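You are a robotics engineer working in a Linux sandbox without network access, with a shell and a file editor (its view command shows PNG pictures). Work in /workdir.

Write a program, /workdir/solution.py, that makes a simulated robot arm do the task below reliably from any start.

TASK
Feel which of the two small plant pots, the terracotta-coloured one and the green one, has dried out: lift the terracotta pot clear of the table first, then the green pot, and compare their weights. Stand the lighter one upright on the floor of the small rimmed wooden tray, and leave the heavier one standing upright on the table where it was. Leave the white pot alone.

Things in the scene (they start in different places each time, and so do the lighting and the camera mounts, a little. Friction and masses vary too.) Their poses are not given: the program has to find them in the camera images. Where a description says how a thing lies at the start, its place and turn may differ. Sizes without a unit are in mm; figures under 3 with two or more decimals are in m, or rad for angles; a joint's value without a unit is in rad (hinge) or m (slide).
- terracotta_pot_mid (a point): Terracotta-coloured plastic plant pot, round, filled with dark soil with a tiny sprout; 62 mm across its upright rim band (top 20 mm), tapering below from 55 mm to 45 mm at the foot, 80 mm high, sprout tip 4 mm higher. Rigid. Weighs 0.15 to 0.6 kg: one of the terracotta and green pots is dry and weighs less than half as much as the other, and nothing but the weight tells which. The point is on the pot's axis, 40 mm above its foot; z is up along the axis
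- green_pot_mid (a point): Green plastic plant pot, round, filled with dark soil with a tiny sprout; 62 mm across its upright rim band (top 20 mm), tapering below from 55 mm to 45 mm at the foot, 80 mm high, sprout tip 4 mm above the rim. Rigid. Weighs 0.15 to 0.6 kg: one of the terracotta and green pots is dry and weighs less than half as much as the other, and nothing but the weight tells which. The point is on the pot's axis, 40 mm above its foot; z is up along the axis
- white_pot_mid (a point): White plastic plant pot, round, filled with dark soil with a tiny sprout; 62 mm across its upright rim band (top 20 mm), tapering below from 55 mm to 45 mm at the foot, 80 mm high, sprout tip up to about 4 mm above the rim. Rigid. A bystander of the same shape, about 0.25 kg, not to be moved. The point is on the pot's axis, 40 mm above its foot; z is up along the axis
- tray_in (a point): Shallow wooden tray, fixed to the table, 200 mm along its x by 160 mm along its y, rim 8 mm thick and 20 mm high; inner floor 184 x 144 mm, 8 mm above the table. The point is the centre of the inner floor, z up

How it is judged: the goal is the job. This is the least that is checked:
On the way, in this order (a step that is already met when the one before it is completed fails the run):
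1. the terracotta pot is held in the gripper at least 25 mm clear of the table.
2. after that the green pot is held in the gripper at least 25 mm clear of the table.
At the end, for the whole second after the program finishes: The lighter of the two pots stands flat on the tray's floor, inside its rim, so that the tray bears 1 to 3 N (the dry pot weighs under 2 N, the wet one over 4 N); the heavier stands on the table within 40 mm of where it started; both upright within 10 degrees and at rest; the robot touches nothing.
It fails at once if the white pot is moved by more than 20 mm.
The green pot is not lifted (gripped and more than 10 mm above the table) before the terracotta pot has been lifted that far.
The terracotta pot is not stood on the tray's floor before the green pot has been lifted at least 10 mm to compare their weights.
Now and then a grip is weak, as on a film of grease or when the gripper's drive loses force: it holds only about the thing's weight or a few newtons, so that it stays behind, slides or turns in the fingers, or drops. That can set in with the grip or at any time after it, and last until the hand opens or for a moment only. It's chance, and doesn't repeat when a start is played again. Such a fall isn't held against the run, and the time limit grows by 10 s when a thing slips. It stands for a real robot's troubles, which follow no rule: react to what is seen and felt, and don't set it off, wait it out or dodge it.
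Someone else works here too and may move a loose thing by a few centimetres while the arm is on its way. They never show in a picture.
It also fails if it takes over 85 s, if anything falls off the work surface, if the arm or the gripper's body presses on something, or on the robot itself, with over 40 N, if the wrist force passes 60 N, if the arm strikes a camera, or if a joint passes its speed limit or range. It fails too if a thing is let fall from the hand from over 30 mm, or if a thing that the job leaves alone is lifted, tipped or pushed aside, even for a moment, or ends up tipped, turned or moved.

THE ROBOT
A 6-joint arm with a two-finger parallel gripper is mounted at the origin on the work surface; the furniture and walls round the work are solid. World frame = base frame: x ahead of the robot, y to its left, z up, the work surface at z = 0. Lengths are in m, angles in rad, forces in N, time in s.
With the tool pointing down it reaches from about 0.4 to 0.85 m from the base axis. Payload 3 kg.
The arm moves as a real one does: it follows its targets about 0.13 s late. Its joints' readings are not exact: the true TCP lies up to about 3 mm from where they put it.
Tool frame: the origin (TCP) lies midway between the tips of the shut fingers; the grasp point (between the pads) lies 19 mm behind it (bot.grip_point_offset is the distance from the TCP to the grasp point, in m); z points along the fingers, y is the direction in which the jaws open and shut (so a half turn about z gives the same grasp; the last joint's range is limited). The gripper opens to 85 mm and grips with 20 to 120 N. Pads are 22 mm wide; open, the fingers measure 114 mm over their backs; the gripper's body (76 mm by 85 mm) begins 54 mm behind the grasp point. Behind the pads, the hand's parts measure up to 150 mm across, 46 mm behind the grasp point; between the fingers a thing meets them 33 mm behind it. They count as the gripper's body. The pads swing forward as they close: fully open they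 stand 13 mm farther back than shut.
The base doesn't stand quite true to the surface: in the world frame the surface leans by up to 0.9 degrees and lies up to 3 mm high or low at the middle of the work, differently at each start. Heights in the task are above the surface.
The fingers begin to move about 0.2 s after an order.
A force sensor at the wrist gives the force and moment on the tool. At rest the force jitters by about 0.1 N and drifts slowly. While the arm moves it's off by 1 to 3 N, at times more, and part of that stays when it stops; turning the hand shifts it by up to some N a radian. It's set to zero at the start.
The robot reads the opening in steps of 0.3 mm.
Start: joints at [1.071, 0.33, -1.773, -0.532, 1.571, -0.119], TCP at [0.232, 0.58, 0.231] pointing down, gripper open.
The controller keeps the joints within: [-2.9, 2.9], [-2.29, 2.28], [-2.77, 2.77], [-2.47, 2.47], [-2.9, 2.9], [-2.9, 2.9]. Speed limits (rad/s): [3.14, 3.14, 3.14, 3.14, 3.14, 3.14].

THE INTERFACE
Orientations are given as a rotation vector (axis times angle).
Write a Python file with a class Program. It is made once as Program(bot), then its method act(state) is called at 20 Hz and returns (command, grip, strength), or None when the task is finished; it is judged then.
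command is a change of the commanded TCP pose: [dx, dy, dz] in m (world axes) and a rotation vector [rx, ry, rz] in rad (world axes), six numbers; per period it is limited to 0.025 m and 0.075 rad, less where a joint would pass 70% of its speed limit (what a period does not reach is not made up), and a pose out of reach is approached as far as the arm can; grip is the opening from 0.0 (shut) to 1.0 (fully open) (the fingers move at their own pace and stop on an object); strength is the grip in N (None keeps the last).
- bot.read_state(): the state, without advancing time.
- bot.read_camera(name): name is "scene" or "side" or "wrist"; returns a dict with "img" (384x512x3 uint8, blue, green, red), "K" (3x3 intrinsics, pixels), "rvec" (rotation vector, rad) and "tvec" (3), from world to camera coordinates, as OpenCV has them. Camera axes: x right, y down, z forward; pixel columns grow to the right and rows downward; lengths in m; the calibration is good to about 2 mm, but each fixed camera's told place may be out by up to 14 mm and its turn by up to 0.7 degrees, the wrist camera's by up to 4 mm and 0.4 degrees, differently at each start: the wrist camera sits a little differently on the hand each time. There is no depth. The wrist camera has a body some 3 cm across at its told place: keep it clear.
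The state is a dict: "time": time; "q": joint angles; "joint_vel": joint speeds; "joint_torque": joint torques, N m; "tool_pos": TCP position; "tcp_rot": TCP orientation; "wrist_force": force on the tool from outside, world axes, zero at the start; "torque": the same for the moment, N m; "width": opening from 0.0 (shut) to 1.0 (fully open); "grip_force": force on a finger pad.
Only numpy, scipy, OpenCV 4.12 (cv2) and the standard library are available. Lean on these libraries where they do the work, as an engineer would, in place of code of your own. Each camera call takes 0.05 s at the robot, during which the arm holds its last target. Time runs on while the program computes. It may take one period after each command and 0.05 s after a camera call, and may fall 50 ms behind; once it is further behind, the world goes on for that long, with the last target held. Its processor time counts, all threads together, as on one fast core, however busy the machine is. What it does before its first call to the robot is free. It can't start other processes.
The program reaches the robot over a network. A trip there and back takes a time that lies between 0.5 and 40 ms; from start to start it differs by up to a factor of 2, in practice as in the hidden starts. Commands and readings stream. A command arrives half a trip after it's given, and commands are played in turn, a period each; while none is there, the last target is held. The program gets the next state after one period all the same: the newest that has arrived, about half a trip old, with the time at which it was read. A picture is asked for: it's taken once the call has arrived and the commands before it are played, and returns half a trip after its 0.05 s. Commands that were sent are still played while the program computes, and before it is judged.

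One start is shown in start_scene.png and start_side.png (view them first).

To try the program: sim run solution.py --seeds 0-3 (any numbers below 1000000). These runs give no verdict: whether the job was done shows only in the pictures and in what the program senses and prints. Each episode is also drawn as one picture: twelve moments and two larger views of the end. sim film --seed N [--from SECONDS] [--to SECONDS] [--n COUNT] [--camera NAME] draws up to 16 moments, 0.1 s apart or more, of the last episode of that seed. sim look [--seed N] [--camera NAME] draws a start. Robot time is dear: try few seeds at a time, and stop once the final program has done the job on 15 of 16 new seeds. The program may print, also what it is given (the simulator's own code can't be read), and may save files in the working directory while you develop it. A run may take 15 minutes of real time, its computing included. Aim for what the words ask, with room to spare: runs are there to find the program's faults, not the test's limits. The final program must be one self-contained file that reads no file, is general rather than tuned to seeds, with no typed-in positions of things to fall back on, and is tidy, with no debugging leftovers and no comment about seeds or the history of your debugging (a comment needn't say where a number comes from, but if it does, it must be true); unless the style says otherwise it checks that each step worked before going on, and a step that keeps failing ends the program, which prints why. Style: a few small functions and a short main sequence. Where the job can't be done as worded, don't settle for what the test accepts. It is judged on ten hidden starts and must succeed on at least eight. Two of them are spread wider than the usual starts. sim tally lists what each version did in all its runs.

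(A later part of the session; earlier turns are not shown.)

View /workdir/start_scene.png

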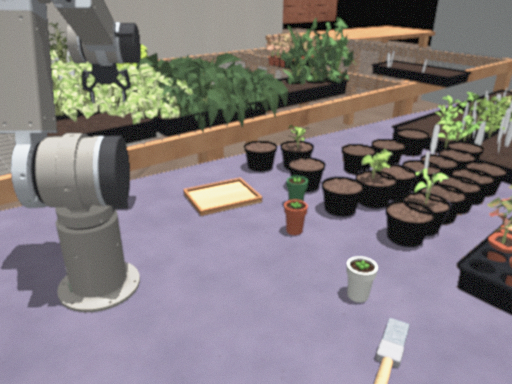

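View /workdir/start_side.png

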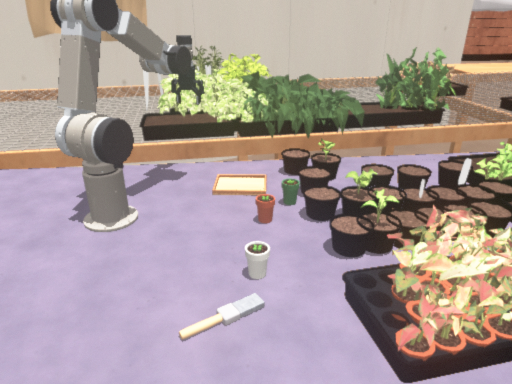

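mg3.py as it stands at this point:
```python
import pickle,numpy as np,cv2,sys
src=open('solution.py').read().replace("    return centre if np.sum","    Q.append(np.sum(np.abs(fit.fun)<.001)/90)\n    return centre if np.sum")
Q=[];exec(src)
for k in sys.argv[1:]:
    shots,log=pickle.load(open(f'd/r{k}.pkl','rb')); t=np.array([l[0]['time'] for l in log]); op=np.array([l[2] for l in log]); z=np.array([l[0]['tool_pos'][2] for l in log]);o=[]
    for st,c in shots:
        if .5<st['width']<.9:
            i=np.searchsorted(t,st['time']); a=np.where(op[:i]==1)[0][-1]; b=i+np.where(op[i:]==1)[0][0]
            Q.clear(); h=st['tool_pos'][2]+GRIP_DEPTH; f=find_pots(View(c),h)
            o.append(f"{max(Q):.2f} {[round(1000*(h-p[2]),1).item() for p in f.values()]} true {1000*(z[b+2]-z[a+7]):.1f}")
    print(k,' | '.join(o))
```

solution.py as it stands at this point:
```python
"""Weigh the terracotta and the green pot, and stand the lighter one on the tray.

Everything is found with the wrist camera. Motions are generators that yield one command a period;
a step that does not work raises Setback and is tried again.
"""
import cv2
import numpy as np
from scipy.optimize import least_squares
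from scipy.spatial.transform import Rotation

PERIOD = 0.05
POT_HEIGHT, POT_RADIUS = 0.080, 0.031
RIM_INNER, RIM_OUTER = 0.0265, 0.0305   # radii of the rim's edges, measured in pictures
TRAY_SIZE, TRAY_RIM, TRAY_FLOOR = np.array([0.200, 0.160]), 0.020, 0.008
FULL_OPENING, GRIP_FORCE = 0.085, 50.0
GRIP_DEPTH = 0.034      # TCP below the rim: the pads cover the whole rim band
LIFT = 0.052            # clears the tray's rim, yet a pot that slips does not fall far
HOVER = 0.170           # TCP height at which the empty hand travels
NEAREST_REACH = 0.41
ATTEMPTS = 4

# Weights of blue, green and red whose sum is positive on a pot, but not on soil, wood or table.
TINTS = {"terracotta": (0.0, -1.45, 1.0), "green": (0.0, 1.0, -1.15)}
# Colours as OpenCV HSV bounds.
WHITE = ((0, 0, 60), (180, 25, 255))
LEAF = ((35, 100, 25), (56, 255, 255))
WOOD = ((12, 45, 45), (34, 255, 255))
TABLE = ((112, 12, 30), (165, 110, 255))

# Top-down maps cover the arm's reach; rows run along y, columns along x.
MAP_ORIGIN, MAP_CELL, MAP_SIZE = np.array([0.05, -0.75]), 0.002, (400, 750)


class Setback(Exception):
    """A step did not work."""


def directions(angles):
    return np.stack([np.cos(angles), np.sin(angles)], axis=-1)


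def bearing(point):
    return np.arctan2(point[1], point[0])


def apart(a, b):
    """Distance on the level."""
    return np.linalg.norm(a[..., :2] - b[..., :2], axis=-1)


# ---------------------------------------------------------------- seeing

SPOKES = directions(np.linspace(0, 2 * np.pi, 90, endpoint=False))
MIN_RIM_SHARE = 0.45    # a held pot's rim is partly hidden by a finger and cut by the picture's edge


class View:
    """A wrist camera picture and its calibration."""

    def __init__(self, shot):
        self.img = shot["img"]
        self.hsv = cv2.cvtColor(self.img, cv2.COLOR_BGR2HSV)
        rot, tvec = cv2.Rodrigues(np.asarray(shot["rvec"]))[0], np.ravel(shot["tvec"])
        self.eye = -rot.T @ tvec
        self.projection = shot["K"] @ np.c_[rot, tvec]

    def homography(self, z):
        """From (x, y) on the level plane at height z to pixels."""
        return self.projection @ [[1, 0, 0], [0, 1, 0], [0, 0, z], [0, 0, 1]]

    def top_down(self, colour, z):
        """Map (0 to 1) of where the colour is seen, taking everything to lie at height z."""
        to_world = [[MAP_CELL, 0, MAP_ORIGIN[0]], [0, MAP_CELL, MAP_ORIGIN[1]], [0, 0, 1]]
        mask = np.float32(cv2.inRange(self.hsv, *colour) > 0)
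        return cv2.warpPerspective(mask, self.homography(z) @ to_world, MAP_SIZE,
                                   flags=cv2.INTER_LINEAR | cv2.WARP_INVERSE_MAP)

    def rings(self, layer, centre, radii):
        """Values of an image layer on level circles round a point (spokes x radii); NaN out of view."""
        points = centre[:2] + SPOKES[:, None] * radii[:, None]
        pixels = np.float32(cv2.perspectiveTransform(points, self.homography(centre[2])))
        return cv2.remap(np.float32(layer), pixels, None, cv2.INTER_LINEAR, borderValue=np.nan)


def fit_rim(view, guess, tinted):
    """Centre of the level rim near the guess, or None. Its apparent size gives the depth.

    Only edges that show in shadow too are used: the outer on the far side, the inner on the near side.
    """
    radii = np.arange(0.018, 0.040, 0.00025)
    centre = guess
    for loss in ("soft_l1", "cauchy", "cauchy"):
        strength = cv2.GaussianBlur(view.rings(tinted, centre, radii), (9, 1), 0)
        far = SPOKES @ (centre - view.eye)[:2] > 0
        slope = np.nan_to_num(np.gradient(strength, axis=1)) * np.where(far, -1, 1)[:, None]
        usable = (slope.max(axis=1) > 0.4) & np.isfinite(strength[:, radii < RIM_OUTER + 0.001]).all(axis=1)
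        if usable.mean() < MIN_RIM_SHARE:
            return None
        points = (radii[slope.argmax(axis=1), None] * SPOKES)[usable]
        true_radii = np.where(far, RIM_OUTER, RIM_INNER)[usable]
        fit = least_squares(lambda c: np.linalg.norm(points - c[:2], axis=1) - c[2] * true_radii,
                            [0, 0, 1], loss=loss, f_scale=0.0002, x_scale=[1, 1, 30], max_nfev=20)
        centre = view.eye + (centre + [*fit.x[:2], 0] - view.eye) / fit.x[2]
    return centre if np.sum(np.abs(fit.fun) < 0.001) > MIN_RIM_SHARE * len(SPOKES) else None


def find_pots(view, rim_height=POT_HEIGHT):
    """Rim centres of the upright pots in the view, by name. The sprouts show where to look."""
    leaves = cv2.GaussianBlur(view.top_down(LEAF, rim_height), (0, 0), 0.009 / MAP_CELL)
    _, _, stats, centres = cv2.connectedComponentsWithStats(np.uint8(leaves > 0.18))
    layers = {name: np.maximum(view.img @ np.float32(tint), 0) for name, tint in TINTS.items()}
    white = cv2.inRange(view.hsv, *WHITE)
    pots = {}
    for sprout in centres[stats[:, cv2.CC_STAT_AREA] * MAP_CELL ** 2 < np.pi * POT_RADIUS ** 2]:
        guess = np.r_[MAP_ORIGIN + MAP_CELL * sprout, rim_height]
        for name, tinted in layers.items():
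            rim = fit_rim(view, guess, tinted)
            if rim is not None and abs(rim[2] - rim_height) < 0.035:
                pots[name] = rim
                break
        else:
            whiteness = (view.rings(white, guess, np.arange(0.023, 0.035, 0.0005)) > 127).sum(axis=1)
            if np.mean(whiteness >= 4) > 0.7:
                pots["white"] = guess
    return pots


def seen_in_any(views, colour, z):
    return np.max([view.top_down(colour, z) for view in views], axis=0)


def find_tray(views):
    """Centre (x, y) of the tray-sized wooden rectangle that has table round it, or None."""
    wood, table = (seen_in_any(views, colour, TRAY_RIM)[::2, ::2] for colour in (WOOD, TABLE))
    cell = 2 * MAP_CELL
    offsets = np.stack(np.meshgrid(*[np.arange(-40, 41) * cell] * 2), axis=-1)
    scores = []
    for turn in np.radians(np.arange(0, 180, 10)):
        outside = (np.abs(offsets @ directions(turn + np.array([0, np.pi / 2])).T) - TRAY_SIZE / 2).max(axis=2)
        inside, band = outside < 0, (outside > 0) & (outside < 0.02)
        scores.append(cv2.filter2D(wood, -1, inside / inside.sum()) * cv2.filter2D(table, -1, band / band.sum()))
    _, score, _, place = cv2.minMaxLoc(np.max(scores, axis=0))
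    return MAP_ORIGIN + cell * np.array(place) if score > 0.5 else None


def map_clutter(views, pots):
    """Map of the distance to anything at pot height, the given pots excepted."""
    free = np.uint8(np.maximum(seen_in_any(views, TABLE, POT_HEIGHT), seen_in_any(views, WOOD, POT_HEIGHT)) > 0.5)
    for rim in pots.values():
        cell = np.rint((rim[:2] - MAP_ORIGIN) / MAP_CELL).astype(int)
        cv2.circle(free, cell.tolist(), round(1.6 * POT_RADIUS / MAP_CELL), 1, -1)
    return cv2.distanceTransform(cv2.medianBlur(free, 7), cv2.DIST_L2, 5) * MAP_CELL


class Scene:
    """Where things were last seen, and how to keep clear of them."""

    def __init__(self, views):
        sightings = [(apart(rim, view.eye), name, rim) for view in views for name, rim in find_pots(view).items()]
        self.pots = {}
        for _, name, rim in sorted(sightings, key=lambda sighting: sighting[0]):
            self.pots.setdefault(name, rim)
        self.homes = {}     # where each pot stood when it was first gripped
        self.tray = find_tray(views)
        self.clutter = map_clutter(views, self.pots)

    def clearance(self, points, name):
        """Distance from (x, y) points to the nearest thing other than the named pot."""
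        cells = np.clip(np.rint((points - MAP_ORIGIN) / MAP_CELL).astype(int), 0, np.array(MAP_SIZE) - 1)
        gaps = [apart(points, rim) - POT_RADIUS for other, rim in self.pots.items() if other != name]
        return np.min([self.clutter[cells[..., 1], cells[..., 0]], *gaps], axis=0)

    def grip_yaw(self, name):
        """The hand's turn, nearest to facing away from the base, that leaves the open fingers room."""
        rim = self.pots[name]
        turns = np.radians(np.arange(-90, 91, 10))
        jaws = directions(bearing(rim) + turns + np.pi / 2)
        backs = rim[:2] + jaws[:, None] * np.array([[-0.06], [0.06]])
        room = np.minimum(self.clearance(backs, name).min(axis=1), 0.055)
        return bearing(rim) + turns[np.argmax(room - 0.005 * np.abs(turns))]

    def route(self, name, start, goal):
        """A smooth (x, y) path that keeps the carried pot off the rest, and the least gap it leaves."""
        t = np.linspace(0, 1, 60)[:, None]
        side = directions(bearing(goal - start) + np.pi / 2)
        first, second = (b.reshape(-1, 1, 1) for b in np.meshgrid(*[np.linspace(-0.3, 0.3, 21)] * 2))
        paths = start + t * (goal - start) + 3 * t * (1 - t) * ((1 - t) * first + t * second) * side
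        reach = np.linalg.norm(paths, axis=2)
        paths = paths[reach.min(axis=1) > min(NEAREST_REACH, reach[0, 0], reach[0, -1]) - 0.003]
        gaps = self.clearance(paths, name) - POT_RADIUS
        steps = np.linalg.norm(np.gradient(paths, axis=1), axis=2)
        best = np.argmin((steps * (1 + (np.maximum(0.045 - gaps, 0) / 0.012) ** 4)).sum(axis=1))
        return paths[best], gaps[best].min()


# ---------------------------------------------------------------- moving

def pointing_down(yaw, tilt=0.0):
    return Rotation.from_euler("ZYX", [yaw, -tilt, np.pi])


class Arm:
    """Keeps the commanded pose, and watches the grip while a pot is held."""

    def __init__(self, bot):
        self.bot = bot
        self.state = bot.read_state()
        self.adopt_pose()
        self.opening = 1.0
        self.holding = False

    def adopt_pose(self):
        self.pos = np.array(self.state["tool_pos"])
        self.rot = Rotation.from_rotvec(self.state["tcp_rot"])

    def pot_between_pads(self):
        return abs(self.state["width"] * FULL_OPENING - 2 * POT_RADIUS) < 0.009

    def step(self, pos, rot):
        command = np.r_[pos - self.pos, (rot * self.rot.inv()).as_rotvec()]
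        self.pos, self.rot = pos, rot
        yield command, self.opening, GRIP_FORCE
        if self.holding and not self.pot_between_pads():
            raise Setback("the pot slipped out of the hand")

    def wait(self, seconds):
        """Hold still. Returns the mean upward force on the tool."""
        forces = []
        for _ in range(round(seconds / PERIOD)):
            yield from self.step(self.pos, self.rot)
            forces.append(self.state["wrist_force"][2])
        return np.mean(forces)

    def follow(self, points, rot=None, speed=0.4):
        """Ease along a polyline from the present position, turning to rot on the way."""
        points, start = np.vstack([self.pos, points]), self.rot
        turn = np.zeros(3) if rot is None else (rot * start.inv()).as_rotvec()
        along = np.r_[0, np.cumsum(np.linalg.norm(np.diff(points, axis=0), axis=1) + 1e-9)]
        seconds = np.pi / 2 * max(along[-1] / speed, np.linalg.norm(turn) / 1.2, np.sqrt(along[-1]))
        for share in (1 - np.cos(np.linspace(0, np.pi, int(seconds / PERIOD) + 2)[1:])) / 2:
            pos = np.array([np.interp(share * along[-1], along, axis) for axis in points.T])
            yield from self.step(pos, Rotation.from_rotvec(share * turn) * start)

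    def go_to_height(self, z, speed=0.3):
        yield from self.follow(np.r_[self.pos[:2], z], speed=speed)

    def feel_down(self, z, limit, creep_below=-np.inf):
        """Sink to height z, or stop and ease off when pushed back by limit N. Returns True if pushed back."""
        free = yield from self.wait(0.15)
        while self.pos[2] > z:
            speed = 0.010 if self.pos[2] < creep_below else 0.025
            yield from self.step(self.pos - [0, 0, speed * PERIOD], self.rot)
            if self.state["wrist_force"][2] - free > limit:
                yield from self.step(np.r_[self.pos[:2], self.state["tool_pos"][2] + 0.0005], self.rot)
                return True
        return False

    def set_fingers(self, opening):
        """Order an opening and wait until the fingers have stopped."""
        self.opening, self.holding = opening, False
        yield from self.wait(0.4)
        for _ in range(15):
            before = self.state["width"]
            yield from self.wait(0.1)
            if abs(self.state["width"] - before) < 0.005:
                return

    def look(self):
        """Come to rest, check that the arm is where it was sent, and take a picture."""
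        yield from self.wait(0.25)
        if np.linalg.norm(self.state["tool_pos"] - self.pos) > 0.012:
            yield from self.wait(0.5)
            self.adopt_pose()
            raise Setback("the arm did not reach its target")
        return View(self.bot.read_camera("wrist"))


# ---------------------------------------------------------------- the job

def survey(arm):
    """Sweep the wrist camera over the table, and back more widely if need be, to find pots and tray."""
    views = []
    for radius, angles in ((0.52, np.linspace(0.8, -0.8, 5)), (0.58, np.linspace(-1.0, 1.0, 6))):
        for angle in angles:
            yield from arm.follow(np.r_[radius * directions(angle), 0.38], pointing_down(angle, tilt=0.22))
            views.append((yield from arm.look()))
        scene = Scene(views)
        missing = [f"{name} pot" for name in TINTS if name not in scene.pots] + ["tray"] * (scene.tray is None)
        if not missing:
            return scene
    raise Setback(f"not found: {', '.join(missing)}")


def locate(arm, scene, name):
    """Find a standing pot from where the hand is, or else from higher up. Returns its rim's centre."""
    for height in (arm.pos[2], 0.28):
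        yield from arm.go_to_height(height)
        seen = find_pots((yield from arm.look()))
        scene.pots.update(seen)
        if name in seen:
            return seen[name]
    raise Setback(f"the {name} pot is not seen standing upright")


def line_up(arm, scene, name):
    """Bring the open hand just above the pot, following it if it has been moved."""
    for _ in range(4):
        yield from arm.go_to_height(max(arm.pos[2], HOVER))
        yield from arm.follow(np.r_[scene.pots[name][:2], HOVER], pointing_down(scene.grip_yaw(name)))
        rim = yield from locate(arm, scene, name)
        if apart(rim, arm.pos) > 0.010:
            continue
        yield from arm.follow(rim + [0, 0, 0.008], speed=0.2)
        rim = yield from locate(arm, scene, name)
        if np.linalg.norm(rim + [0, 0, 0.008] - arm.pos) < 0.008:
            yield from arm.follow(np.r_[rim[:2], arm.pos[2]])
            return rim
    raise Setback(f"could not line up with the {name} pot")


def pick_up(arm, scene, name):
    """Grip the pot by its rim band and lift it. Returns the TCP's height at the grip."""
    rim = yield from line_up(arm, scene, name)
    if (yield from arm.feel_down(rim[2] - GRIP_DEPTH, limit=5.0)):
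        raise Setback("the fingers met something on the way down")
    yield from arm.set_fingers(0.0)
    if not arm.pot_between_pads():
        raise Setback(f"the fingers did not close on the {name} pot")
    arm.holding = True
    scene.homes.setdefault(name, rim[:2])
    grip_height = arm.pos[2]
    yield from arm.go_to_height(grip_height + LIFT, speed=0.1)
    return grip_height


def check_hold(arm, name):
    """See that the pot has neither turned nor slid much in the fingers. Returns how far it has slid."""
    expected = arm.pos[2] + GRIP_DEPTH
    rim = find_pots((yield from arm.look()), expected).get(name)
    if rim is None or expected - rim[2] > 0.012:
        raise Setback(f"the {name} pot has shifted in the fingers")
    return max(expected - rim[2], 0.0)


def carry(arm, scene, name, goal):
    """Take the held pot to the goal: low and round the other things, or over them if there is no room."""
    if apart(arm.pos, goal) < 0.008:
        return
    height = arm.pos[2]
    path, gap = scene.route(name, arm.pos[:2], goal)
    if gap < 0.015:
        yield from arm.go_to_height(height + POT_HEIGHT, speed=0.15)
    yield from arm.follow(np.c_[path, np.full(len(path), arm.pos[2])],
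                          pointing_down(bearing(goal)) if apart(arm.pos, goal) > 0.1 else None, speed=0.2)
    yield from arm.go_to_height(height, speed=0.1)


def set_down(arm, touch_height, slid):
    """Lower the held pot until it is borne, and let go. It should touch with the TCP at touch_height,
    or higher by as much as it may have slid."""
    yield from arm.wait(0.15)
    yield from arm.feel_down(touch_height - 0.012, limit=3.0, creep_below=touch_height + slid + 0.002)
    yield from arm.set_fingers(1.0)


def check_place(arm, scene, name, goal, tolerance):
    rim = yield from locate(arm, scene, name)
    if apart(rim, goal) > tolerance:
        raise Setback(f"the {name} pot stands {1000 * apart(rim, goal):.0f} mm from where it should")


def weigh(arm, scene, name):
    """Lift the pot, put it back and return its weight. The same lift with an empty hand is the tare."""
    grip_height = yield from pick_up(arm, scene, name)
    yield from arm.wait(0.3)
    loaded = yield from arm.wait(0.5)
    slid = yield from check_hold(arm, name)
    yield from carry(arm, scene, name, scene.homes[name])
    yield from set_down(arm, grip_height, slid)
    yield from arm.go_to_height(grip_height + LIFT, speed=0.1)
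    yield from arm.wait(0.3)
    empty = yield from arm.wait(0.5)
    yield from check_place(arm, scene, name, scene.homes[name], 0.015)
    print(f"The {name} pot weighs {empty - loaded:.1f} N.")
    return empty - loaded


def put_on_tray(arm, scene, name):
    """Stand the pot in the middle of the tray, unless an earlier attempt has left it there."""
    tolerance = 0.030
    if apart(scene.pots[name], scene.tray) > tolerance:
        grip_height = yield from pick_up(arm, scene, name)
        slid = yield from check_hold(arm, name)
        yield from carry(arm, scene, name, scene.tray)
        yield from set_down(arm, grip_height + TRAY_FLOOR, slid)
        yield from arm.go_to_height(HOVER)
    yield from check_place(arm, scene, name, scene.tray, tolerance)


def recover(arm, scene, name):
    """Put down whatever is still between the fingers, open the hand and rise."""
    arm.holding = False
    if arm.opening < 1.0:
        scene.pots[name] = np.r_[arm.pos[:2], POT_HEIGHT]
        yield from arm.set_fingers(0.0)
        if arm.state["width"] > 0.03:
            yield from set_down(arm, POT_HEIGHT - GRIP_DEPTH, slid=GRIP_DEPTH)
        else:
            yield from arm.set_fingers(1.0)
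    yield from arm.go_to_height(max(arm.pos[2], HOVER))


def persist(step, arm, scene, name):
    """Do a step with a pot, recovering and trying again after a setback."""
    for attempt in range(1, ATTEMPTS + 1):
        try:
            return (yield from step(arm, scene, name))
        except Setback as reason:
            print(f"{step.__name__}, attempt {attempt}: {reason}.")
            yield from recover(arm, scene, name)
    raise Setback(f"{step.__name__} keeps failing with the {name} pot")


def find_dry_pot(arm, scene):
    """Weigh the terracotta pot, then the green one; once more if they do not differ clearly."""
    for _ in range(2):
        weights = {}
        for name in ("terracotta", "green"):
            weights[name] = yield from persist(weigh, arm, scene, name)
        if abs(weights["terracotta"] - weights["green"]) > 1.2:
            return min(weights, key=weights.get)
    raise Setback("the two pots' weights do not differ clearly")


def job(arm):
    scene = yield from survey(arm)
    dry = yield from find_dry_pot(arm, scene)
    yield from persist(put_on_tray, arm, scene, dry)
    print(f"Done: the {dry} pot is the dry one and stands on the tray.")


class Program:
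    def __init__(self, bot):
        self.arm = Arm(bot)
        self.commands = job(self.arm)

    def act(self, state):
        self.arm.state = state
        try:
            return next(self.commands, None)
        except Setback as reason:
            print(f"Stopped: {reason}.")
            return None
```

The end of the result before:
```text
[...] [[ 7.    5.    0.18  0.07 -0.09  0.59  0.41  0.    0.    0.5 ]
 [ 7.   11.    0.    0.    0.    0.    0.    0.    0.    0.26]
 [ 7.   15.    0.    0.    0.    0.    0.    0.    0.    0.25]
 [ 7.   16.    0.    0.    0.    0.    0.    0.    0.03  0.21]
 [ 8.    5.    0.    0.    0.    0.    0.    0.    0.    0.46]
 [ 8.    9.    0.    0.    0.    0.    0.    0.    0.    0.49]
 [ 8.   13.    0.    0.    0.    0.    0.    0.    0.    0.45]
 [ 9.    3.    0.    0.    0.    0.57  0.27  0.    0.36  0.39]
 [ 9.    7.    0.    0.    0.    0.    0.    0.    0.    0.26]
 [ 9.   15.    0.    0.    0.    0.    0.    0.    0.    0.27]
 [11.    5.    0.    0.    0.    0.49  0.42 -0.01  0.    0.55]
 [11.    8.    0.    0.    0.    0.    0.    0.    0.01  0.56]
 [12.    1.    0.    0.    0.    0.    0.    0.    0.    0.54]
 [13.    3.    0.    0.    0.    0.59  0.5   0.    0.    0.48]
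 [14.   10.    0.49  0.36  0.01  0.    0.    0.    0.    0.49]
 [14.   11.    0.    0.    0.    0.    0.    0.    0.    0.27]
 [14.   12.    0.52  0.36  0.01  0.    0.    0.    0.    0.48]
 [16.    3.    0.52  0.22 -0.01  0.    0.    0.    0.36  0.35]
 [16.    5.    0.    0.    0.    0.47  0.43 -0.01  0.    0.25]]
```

```bash
cd /workdir; python3 - <<'E'
s=open('solution.py').read()
s=s.replace('''"""Centre of the level rim near the guess, or None. Its apparent size gives the depth.

    Only''','''"""Fit a level rim near the guess. Returns the share of it that is seen, and its centre.

    Its apparent size gives the depth. Only''').replace('''Only edges that show in shadow too are used: the outer on the far side, the inner on the near side.''','''Only edges that show in shadow too are used:
    the outer one on the far side, the inner one on the near side.''')
s=s.replace('''MIN_RIM_SHARE:
            return None''','''MIN_RIM_SHARE:
            return 0.0, guess''')
s=s.replace('''    return centre if np.sum(np.abs(fit.fun) < 0.001) > MIN_RIM_SHARE * len(SPOKES) else None
''','''    if abs(centre[2] - guess[2]) > 0.035:
        return 0.0, guess
    return np.sum(np.abs(fit.fun) < 0.001) / len(SPOKES), centre


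def fit_white_rim(view, guess):
    """As fit_rim, but coarsely: the white pot is only ever kept clear of."""
    white = view.rings(cv2.inRange(view.hsv, *WHITE), guess, np.arange(0.023, 0.035, 0.0005)) > 127
    share = np.mean(white.sum(axis=1) >= 4)
    return (share if share > 0.7 else 0.0), guess
''')
s=s.replace("    white = cv2.inRange(view.hsv, *WHITE)\n","")
a=s.index("        for name, tinted in layers.items():"); b=s.index("    return pots\n")
s=s[:a]+'''        fits = {name: fit_rim(view, guess, tinted) for name, tinted in layers.items()}
        fits["white"] = fit_white_rim(view, guess)
        name = max(fits, key=lambda candidate: fits[candidate][0])
        if fits[name][0] > MIN_RIM_SHARE:
            pots[name] = fits[name][1]
'''+s[b:]
s=s.replace("expected - rim[2] > 0.012","expected - rim[2] > MAX_SLIDE")
s=s.replace("HOVER = 0.170 ","MAX_SLIDE = 0.016       # a pot that has slid farther down in the fingers is gripped anew\nHOVER = 0.170 ")
open('solution.py','w').write(s)
E
python3 pl.py 16 | tail -22 | cut -c1-130; sim run solution.py --seeds 200-207
```

```text
4 6.05 [ 0.3625 -0.3725  0.3807] 1.0 {}
5 8.91 [0.4621 0.0751 0.1705] 1.0 {'green': array([ 0.5554, -0.0742,  0.0746]), 'terracotta': array([0.4632, 0.077 , 0.0748])}
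6 9.97 [0.4651 0.0771 0.0846] 1.0 {'terracotta': array([0.4633, 0.0775, 0.0743])}
7 14.38 [0.4634 0.0777 0.0916] 0.72 {'terracotta': array([0.4633, 0.0789, 0.1256])}
8 21.7 [0.4624 0.078  0.1695] 1.0 {'terracotta': array([0.4636, 0.0781, 0.0749])}
9 22.77 [0.4655 0.0781 0.0854] 1.0 {'terracotta': array([0.4637, 0.0785, 0.0743])}
10 27.18 [0.4639 0.0787 0.0917] 0.69 {'terracotta': array([0.4642, 0.0798, 0.1123])}
11 33.08 [0.4627 0.0787 0.1693] 1.0 {'terracotta': array([0.465 , 0.0792, 0.075 ])}
12 34.15 [0.4668 0.0787 0.0854] 1.0 {'terracotta': array([0.4651, 0.0797, 0.0743])}
13 38.67 [0.4652 0.0799 0.0917] 0.7 {'terracotta': array([0.4651, 0.081 , 0.1259])}
14 45.98 [0.4642 0.0799 0.1695] 1.0 {'terracotta': array([0.4654, 0.0798, 0.0749])}
15 47.03 [0.4673 0.0799 0.0855] 1.0 {'terracotta': array([0.4656, 0.0803, 0.0743])}
16 51.55 [0.4657 0.0808 0.0918] 0.7 {'terracotta': array([0.4656, 0.082 , 0.1222])}
17 56.67 [0.4657 0.0802 0.0917] 1.0 {'terracotta': array([0.4666, 0.0807, 0.0743])}
18 58.23 [ 0.5555 -0.0754  0.172 ] 1.0 {'green': array([ 0.5552, -0.0765,  0.0734])}
19 59.29 [ 0.5563 -0.0766  0.0827] 1.0 {'green': array([ 0.5555, -0.076 ,  0.0732])}
20 63.65 [ 0.5556 -0.0755  0.0914] 0.71 {'green': array([ 0.556 , -0.0746,  0.1247])}
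21 68.97 [ 0.5555 -0.0758  0.0914] 1.0 {'green': array([ 0.5563, -0.0751,  0.0733])}
22 69.88 [ 0.556  -0.0766  0.1703] 1.0 {'green': array([ 0.5561, -0.0755,  0.0734])}
23 70.94 [ 0.5573 -0.0769  0.084 ] 1.0 {'green': array([ 0.5563, -0.075 ,  0.0731])}
24 74.5 [ 0.5558 -0.0745  0.091 ] 0.71 {'green': array([ 0.5563, -0.0736,  0.1244])}
25 81.17 [ 0.3929 -0.3203  0.1685] 1.0 {'green': array([ 0.3947, -0.3216,  0.0777])}
seed 200: ran (45.32 s, 0.64 s of it while the program computed)
  peaks (forces smoothed over 0.04 s; joint_speed as a share of its limit): {'wrist_N': 14.29, 'joint_speed': 0.34}
  printed:
    The terracotta pot weighs 1.8 N.
    The green pot weighs 4.3 N.
    Done: the terracotta pot is the dry one and stands on the tray.
seed 201: ran (44.96 s, 0.53 s of it while the program computed)
  peaks (forces smoothed over 0.04 s; joint_speed as a share of its limit): {'wrist_N': 33.68, 'joint_speed': 0.37}
  printed:
    The terracotta pot weighs 1.5 N.
    The green pot weighs 4.7 N.
    Done: the terracotta pot is the dry one and stands on the tray.
seed 202: ran (45.53 s, 0.48 s of it while the program computed)
  peaks (forces smoothed over 0.04 s; joint_speed as a share of its limit): {'wrist_N': 15.78, 'joint_speed': 0.41}
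  printed:
    The terracotta pot weighs 4.5 N.
    The green pot weighs 1.5 N.
    Done: the green pot is the dry one and stands on the tray.
seed 203: ran (45.87 s, 0.53 s of it while the program computed)
  peaks (forces smoothed over 0.04 s; joint_speed as a share of its limit): {'wrist_N': 13.3, 'joint_speed': 0.47}
  printed:
    The terracotta pot weighs 1.7 N.
    The green pot weighs 4.5 N.
    Done: the terracotta pot is the dry one and stands on the tray.
seed 204: ran (48.15 s, 0.25 s of it while the program computed)
  peaks (forces smoothed over 0.04 s; joint_speed as a share of its limit): {'wrist_N': 31.08, 'joint_speed': 0.43}
  printed:
    The terracotta pot weighs 1.8 N.
    The green pot weighs 5.2 N.
    Done: the terracotta pot is the dry one and stands on the tray.
seed 205: ran (52.6 s, 0.6 s of it while the program computed)
  peaks (forces smoothed over 0.04 s; joint_speed as a share of its limit): {'wrist_N': 13.66, 'joint_speed': 0.4}
  printed:
    weigh, attempt 1: the pot slipped out of the hand.
    The terracotta pot weighs 1.7 N.
    The green pot weighs 5.5 N.
    Done: the terracotta pot is the dry one and stands on the tray.
seed 206: ran (48.17 s, 0.53 s of it while the program computed)
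  peaks (forces smoothed over 0.04 s; joint_speed as a share of its limit): {'wrist_N': 14.93, 'joint_speed': 0.43}
  printed:
    The terracotta pot weighs 1.9 N.
    The green pot weighs 5.0 N.
    Done: the terracotta pot is the dry one and stands on the tray.
seed 207: ran (43.88 s, 0.57 s of it while the program computed)
  peaks (forces smoothed over 0.04 s; joint_speed as a share of its limit): {'wrist_N': 16.24, 'joint_speed': 0.35}
  printed:
    The terracotta pot weighs 4.5 N.
    The green pot weighs 1.7 N.
    Done: the green pot is the dry one and stands on the tray.
seed 200 drawn, picture: /workdir/pics/film_33_200.png
seed 201 drawn, picture: /workdir/pics/film_33_201.png
seed 202 drawn, picture: /workdir/pics/film_33_202.png
seed 203 drawn, picture: /workdir/pics/film_33_203.png
seed 204 drawn, picture: /workdir/pics/film_33_204.png
seed 205 drawn, picture: /workdir/pics/film_33_205.png
seed 206 drawn, picture: /workdir/pics/film_33_206.png
seed 207 drawn, picture: /workdir/pics/film_33_207.png
8 run
```

```bash
cd /workdir; cat > ends.py <<'E'
import cv2,numpy as np,sys,glob
im=[cv2.resize(cv2.imread(f)[675:],(900,338),interpolation=cv2.INTER_AREA) for f in sys.argv[1:]]
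cv2.imwrite('m.png',np.vstack([np.hstack(im[i:i+2]) for i in range(0,len(im),2)]))
E
python3 ends.py pics/film_33_20*.png; cat solution.py tail.py > dev.py; sim run dev.py --seeds 204; python3 mg3.py 17 2>&1 | tail -1; python3 -c "
import pickle,numpy as np
s,l=pickle.load(open('d/r17.pkl','rb'))
for x in l:
    if np.linalg.norm(x[0]['wrist_force'])>14: print(round(x[0]['time'],2),x[0]['wrist_force'].round(1),x[0]['tool_pos'].round(4),x[2],x[3])"
```

View /workdir/m.png

```text
seed 204: ran (48.38 s, 0.53 s of it while the program computed)
  peaks (forces smoothed over 0.04 s; joint_speed as a share of its limit): {'wrist_N': 14.14, 'joint_speed': 0.43}
  printed:
    The terracotta pot weighs 1.7 N.
    The green pot weighs 5.1 N.
    Done: the terracotta pot is the dry one and stands on the tray.
    log 17
seed 204 drawn, picture: /workdir/pics/film_34_204.png
1 run
ValueError: max() iterable argument is empty
13.07 [-0.9 -2.9 16.6] [0.5055 0.1573 0.0402] 0.0 False
17.79 [-3.9 -3.4 13.7] [0.5057 0.157  0.0403] 1.0 False
25.48 [-0.7  1.8 17.4] [ 0.5761 -0.0884  0.0473] 0.0 False
25.53 [-3.5  0.4 13.6] [ 0.5763 -0.0883  0.0474] 0.0 False
25.58 [-3.7  0.4 13.6] [ 0.5763 -0.0883  0.0474] 0.0 True
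25.63 [-3.6  0.5 13.8] [ 0.5763 -0.0883  0.0474] 0.0 True
25.68 [-3.8  0.5 13.7] [ 0.5763 -0.0883  0.0474] 0.0 True
25.73 [-3.6  0.5 13.7] [ 0.5763 -0.0883  0.0474] 0.0 True
25.78 [-3.7  0.5 13.7] [ 0.5763 -0.0883  0.0474] 0.0 True
38.29 [-1.1 -3.  17.1] [0.5062 0.1581 0.0402] 0.0 False
```

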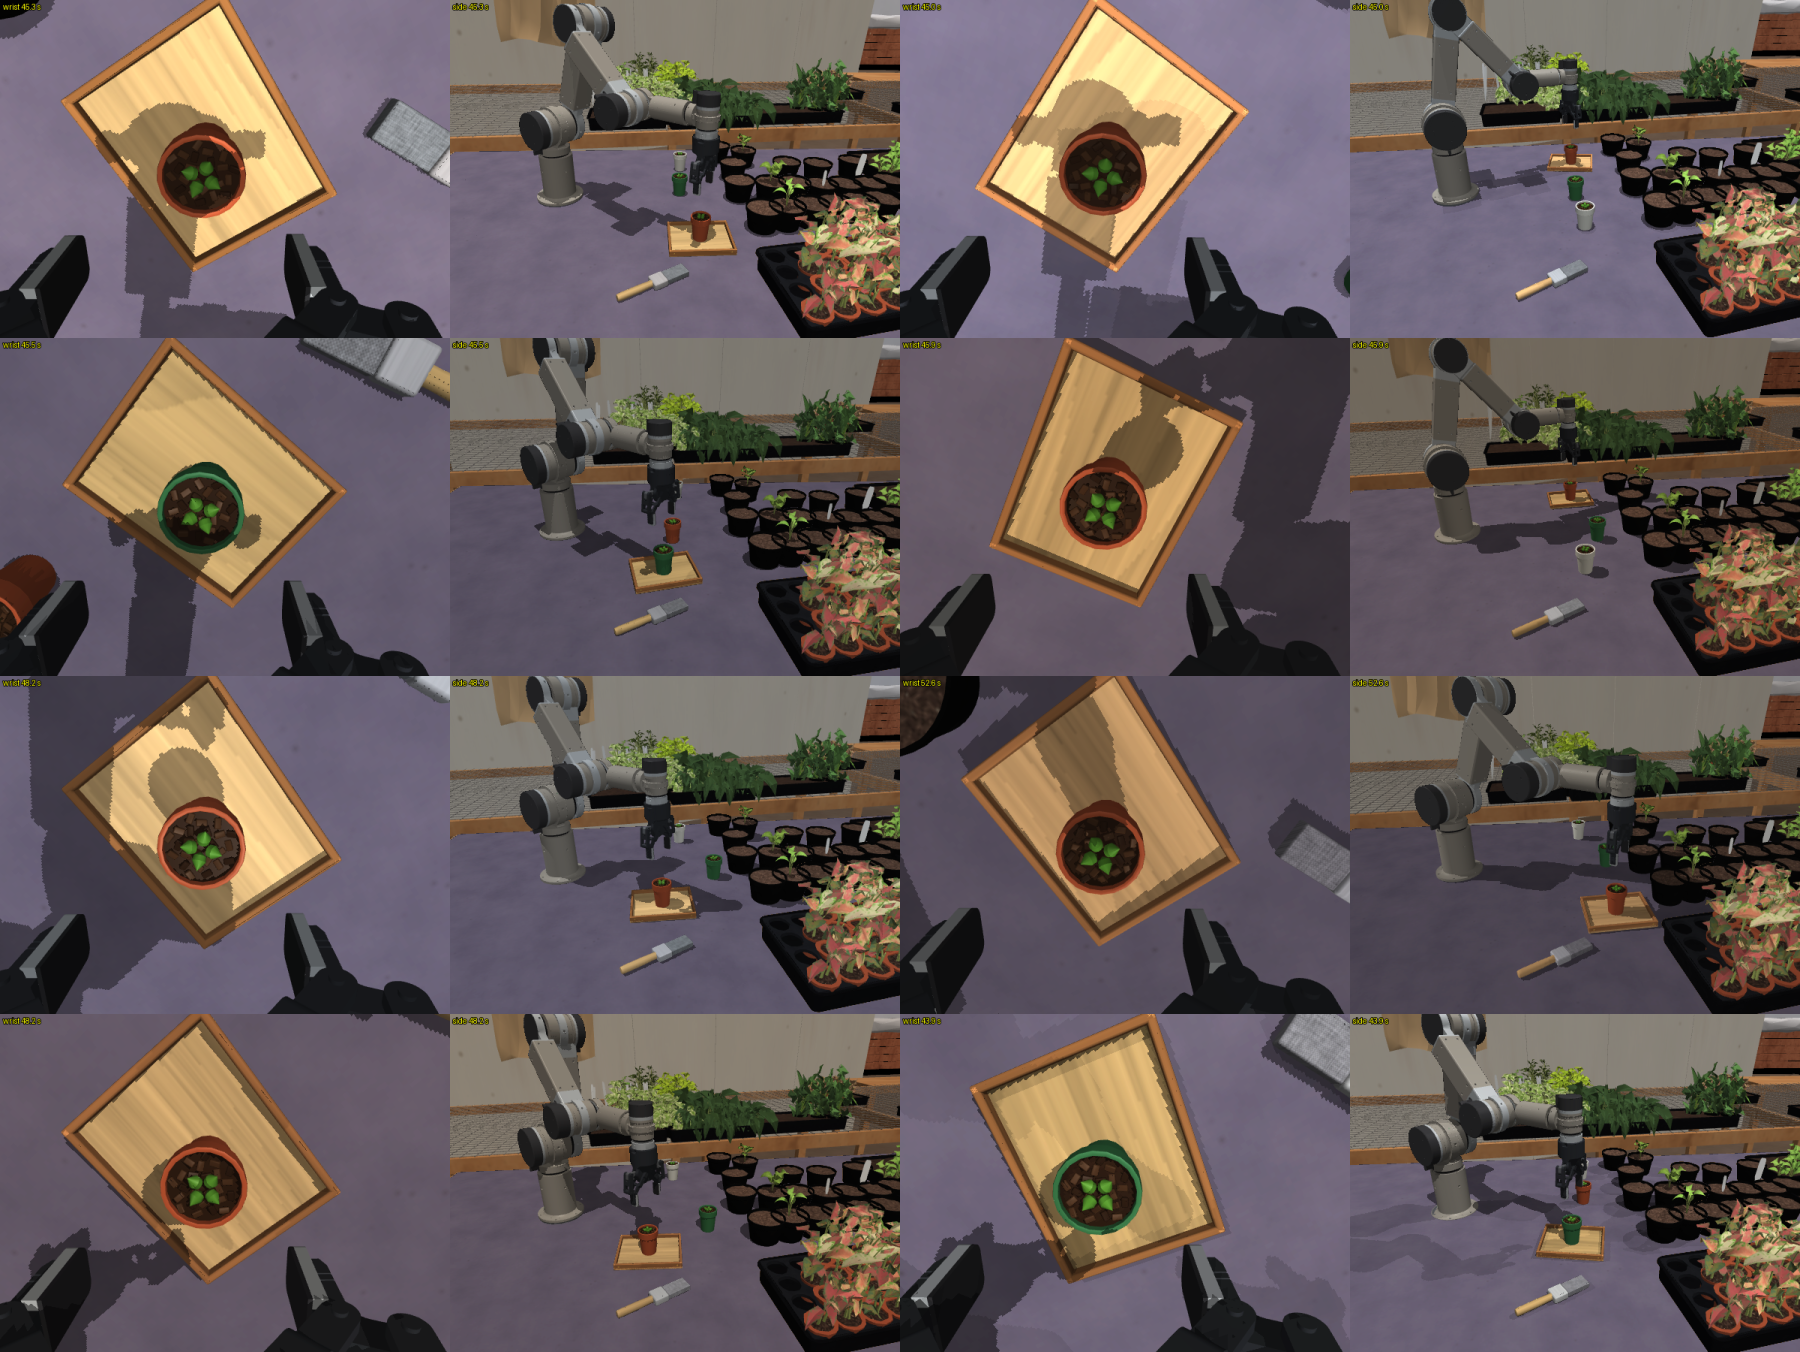

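```bash
cd /workdir; sim film --seed 201 --from 12 --to 44 --n 16 --camera wrist; sim run solution.py --seeds 300-307; python3 ends.py $(ls pics/film_*_30?.png)
```

View /workdir/m.png

```text
picture: /workdir/pics/part_2_201.png
seed 300: ran (46.63 s, 0.5 s of it while the program computed)
  peaks (forces smoothed over 0.04 s; joint_speed as a share of its limit): {'wrist_N': 13.6, 'joint_speed': 0.4}
  printed:
    The terracotta pot weighs 1.7 N.
    The green pot weighs 4.6 N.
    Done: the terracotta pot is the dry one and stands on the tray.
seed 301: ran (46.72 s, 0.55 s of it while the program computed)
  peaks (forces smoothed over 0.04 s; joint_speed as a share of its limit): {'wrist_N': 13.03, 'joint_speed': 0.38}
  printed:
    The terracotta pot weighs 4.4 N.
    The green pot weighs 2.2 N.
    Done: the green pot is the dry one and stands on the tray.
seed 302: ran (44.37 s, 0.54 s of it while the program computed)
  peaks (forces smoothed over 0.04 s; joint_speed as a share of its limit): {'wrist_N': 14.46, 'joint_speed': 0.38}
  printed:
    The terracotta pot weighs 4.8 N.
    The green pot weighs 1.9 N.
    Done: the green pot is the dry one and stands on the tray.
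seed 303: ran (47.12 s, 0.54 s of it while the program computed)
  peaks (forces smoothed over 0.04 s; joint_speed as a share of its limit): {'wrist_N': 13.2, 'joint_speed': 0.4}
  printed:
    The terracotta pot weighs 1.7 N.
    The green pot weighs 4.5 N.
    Done: the terracotta pot is the dry one and stands on the tray.
seed 304: ran (43.9 s, 0.43 s of it while the program computed)
  peaks (forces smoothed over 0.04 s; joint_speed as a share of its limit): {'wrist_N': 13.57, 'joint_speed': 0.4}
  printed:
    The terracotta pot weighs 4.6 N.
    The green pot weighs 1.7 N.
    Done: the green pot is the dry one and stands on the tray.
seed 305: ran (45.65 s, 0.52 s of it while the program computed)
  peaks (forces smoothed over 0.04 s; joint_speed as a share of its limit): {'wrist_N': 41.47, 'joint_speed': 0.42}
  printed:
    The terracotta pot weighs 1.7 N.
    The green pot weighs 4.9 N.
    Done: the terracotta pot is the dry one and stands on the tray.
seed 306: ran (44.43 s, 0.51 s of it while the program computed)
  peaks (forces smoothed over 0.04 s; joint_speed as a share of its limit): {'wrist_N': 13.49, 'joint_speed': 0.47}
  printed:
    The terracotta pot weighs 4.3 N.
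    The green pot weighs 1.6 N.
    Done: the green pot is the dry one and stands on the tray.
seed 307: ran (45.92 s, 0.5 s of it while the program computed)
  peaks (forces smoothed over 0.04 s; joint_speed as a share of its limit): {'wrist_N': 19.05, 'joint_speed': 0.37}
  printed:
    The terracotta pot weighs 4.8 N.
    The green pot weighs 1.6 N.
    Done: the green pot is the dry one and stands on the tray.
seed 300 drawn, picture: /workdir/pics/film_42_300.png
seed 301 drawn, picture: /workdir/pics/film_42_301.png
seed 302 drawn, picture: /workdir/pics/film_42_302.png
seed 303 drawn, picture: /workdir/pics/film_42_303.png
seed 304 drawn, picture: /workdir/pics/film_42_304.png
seed 305 drawn, picture: /workdir/pics/film_42_305.png
seed 306 drawn, picture: /workdir/pics/film_42_306.png
seed 307 drawn, picture: /workdir/pics/film_42_307.png
8 run
```

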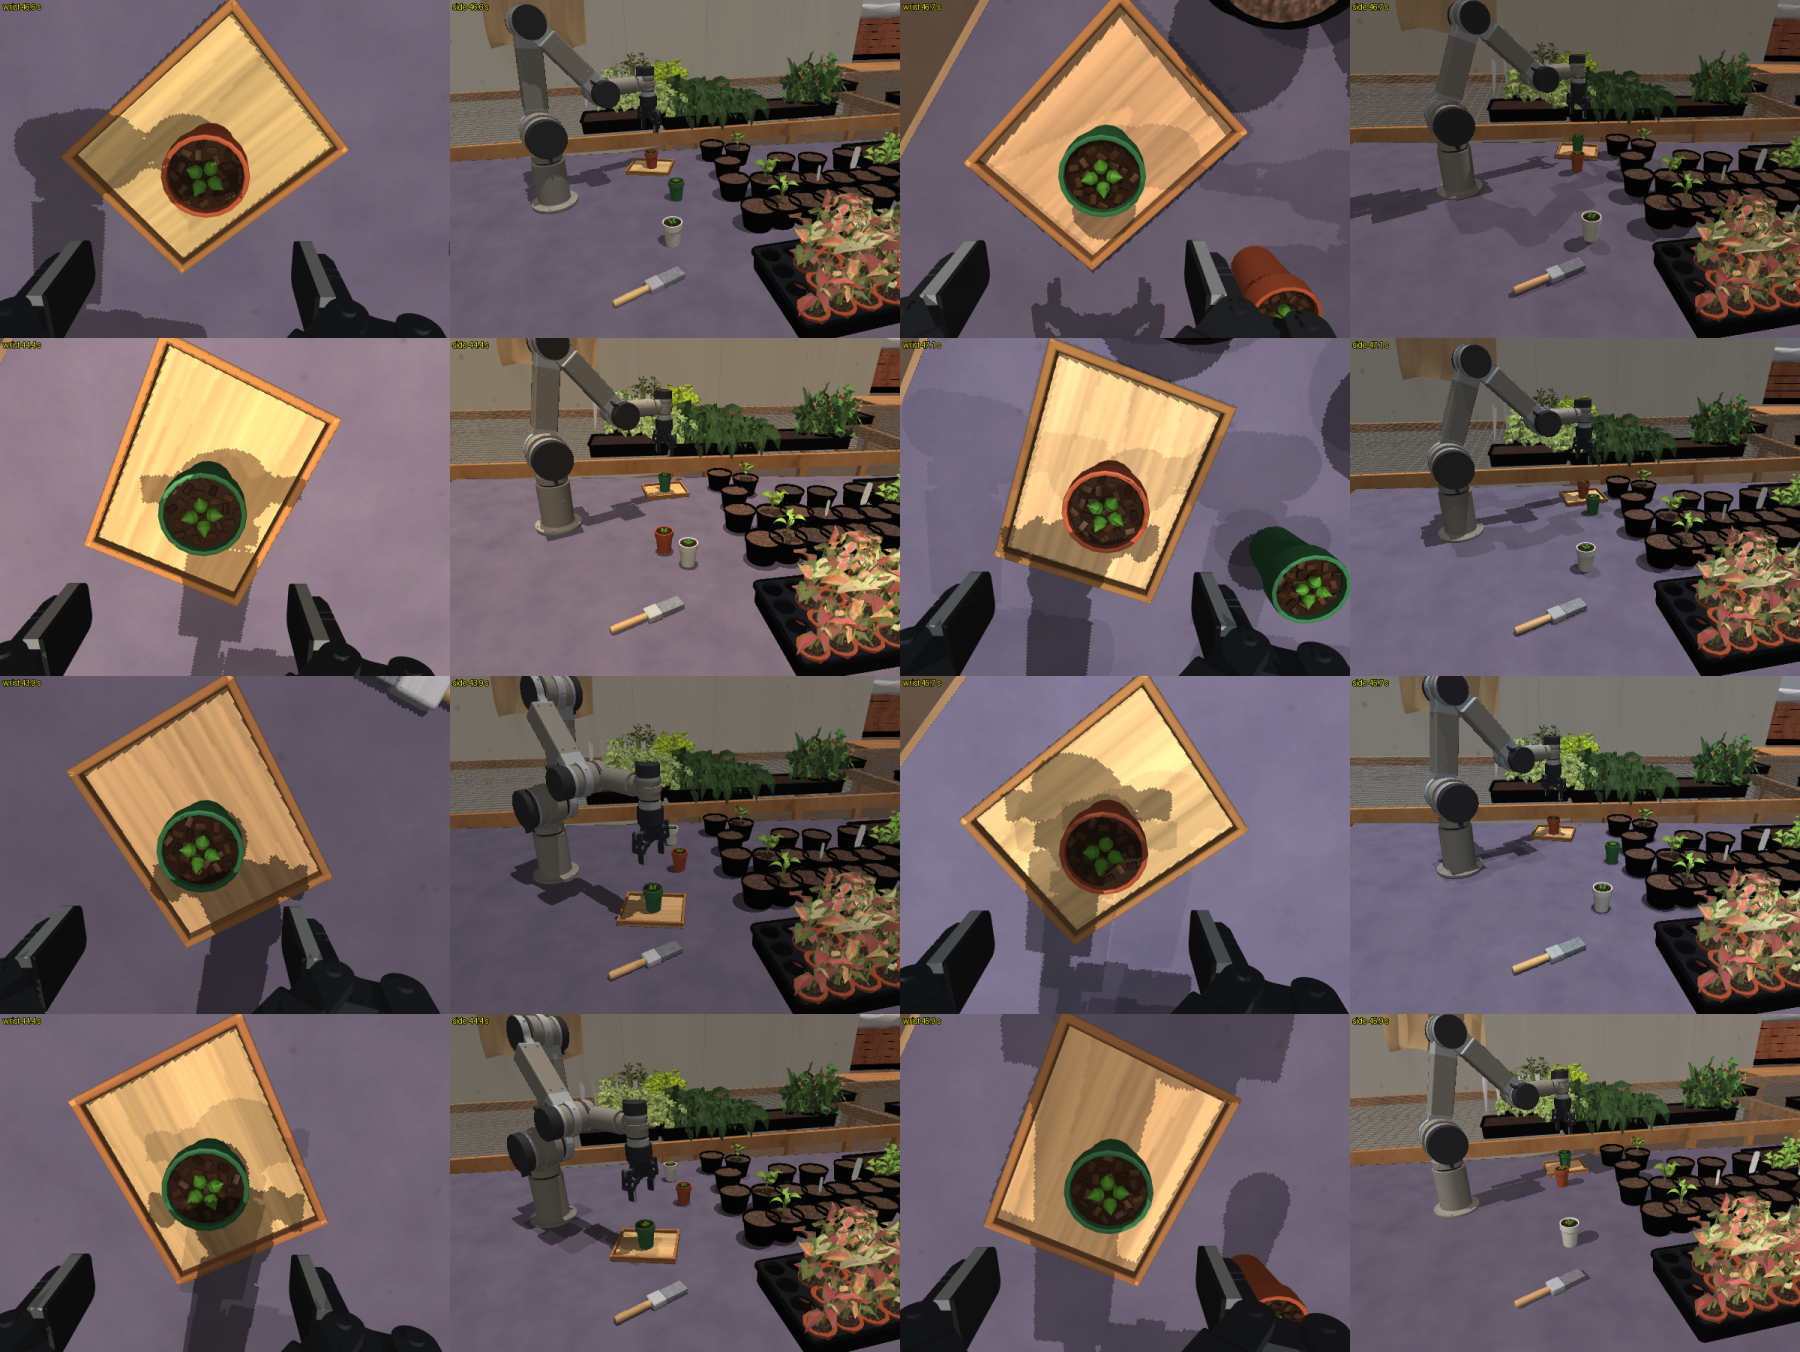

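```bash
cd /workdir; sim film --seed 305 --from 12 --to 44 --n 16 --camera wrist
```

View /workdir/pics/part_2_201.png

View /workdir/pics/part_3_305.png

```text
picture: /workdir/pics/part_3_305.png
```

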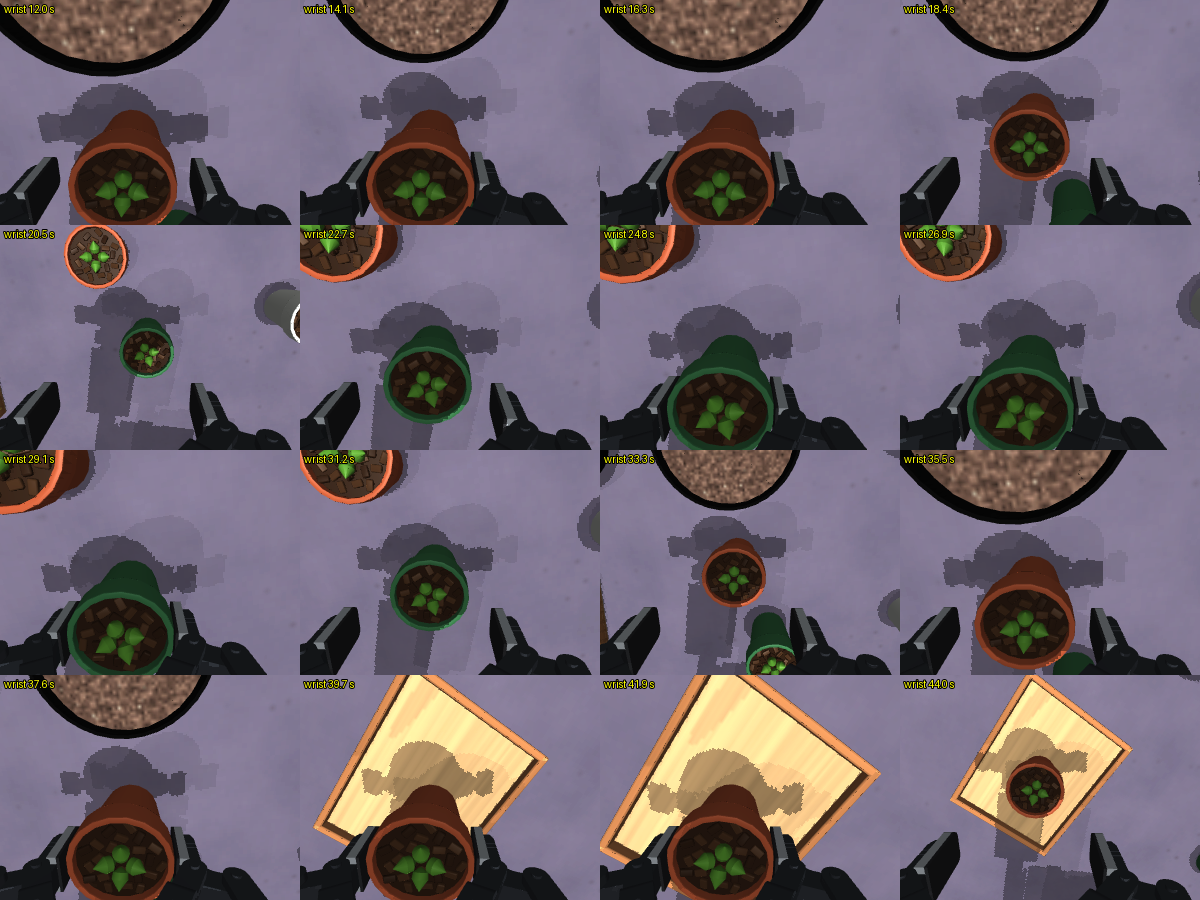

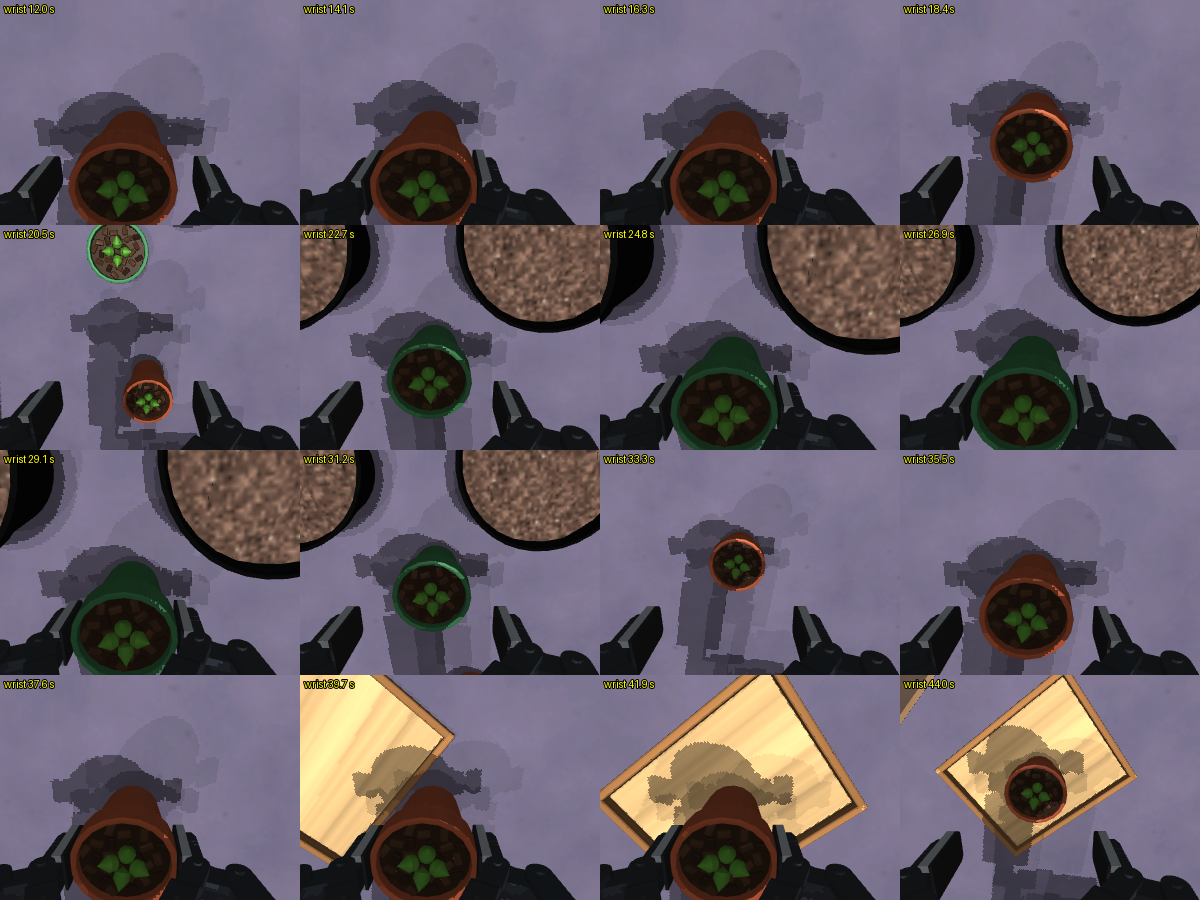

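```bash
cd /workdir; sim run dev.py --seeds 305 | head -2; sim run dev.py --seeds 201 | head -2; python3 -c "
import pickle,numpy as np
for k in (18,19):
  s,l=pickle.load(open(f'd/r{k}.pkl','rb')); F=np.array([np.linalg.norm(x[0]['wrist_force']) for x in l]); i=F.argmax(); print(k)
  for x in l[i-5:i+5]: print(round(x[0]['time'],2),x[0]['wrist_force'].round(1),x[0]['tool_pos'].round(4),x[1][2].round(4),x[2],x[3],round(x[0]['width'],3),round(x[0]['grip_force']))"
```

```text
seed 305: ran (45.58 s, 0.45 s of it while the program computed)
  peaks (forces smoothed over 0.04 s; joint_speed as a share of its limit): {'wrist_N': 41.31, 'joint_speed': 0.42}
seed 201: ran (44.91 s, 0.38 s of it while the program computed)
  peaks (forces smoothed over 0.04 s; joint_speed as a share of its limit): {'wrist_N': 17.39, 'joint_speed': 0.37}
18
42.42 [-0.6  0.3 -1.9] [0.3581 0.3463 0.0582] 0.0531 0.0 True 0.699 54
42.47 [-0.6  0.7 -1.3] [0.3581 0.3463 0.057 ] 0.0519 0.0 True 0.699 54
42.52 [-0.6  0.1 -1.6] [0.3581 0.3463 0.0557] 0.0506 0.0 True 0.699 54
42.57 [-1.  -0.4 -1.1] [0.3581 0.3463 0.0545] 0.0501 0.0 True 0.699 54
42.62 [-8.9 -5.4 30.8] [0.3588 0.3468 0.0543] 0.0548 0.0 True 0.699 58
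42.67 [-11.5  -8.2  45.8] [0.3594 0.3473 0.0542] 0.0548 1.0 False 0.699 59
42.72 [-12.3  -8.3  38.7] [0.3596 0.3474 0.0543] 0.0548 1.0 False 0.699 58
42.77 [-3.3 -2.5 16.3] [0.3595 0.3473 0.0543] 0.0548 1.0 False 0.699 56
42.82 [ 2.8  0.9 14.2] [0.3593 0.3471 0.0543] 0.0548 1.0 False 0.699 56
42.87 [ 2.9  1.6 13.1] [0.3591 0.347  0.0543] 0.0548 1.0 False 0.699 56
19
23.82 [ 0.9 -0.1  0.2] [ 0.4572 -0.0695  0.0416] 0.0408 0.0 False 1.001 0
23.88 [ 0.8 -0.3  0.1] [ 0.4572 -0.0695  0.0413] 0.0408 0.0 False 1.001 0
23.93 [ 0.8 -0.3  0.2] [ 0.4572 -0.0695  0.0412] 0.0408 0.0 False 0.947 0
23.98 [ 0.7 -0.3  0.2] [ 0.4573 -0.0693  0.0412] 0.0408 0.0 False 0.869 0
24.02 [ 0.4 -0.3 -0. ] [ 0.4573 -0.0691  0.0412] 0.0408 0.0 False 0.788 0
24.07 [-3.5 -0.3 21.7] [ 0.4574 -0.0692  0.0414] 0.0408 0.0 False 0.707 27
24.12 [-2.7 -0.3  9.7] [ 0.4577 -0.0691  0.0417] 0.0408 0.0 False 0.699 52
24.18 [-2.2 -0.9  9.4] [ 0.4577 -0.0691  0.0417] 0.0408 0.0 False 0.699 52
24.23 [-2.1 -0.8  9.1] [ 0.4577 -0.0691  0.0417] 0.0408 0.0 False 0.699 52
24.27 [-2.1 -0.8  9.1] [ 0.4577 -0.0691  0.0417] 0.0412 0.0 True 0.699 52
```

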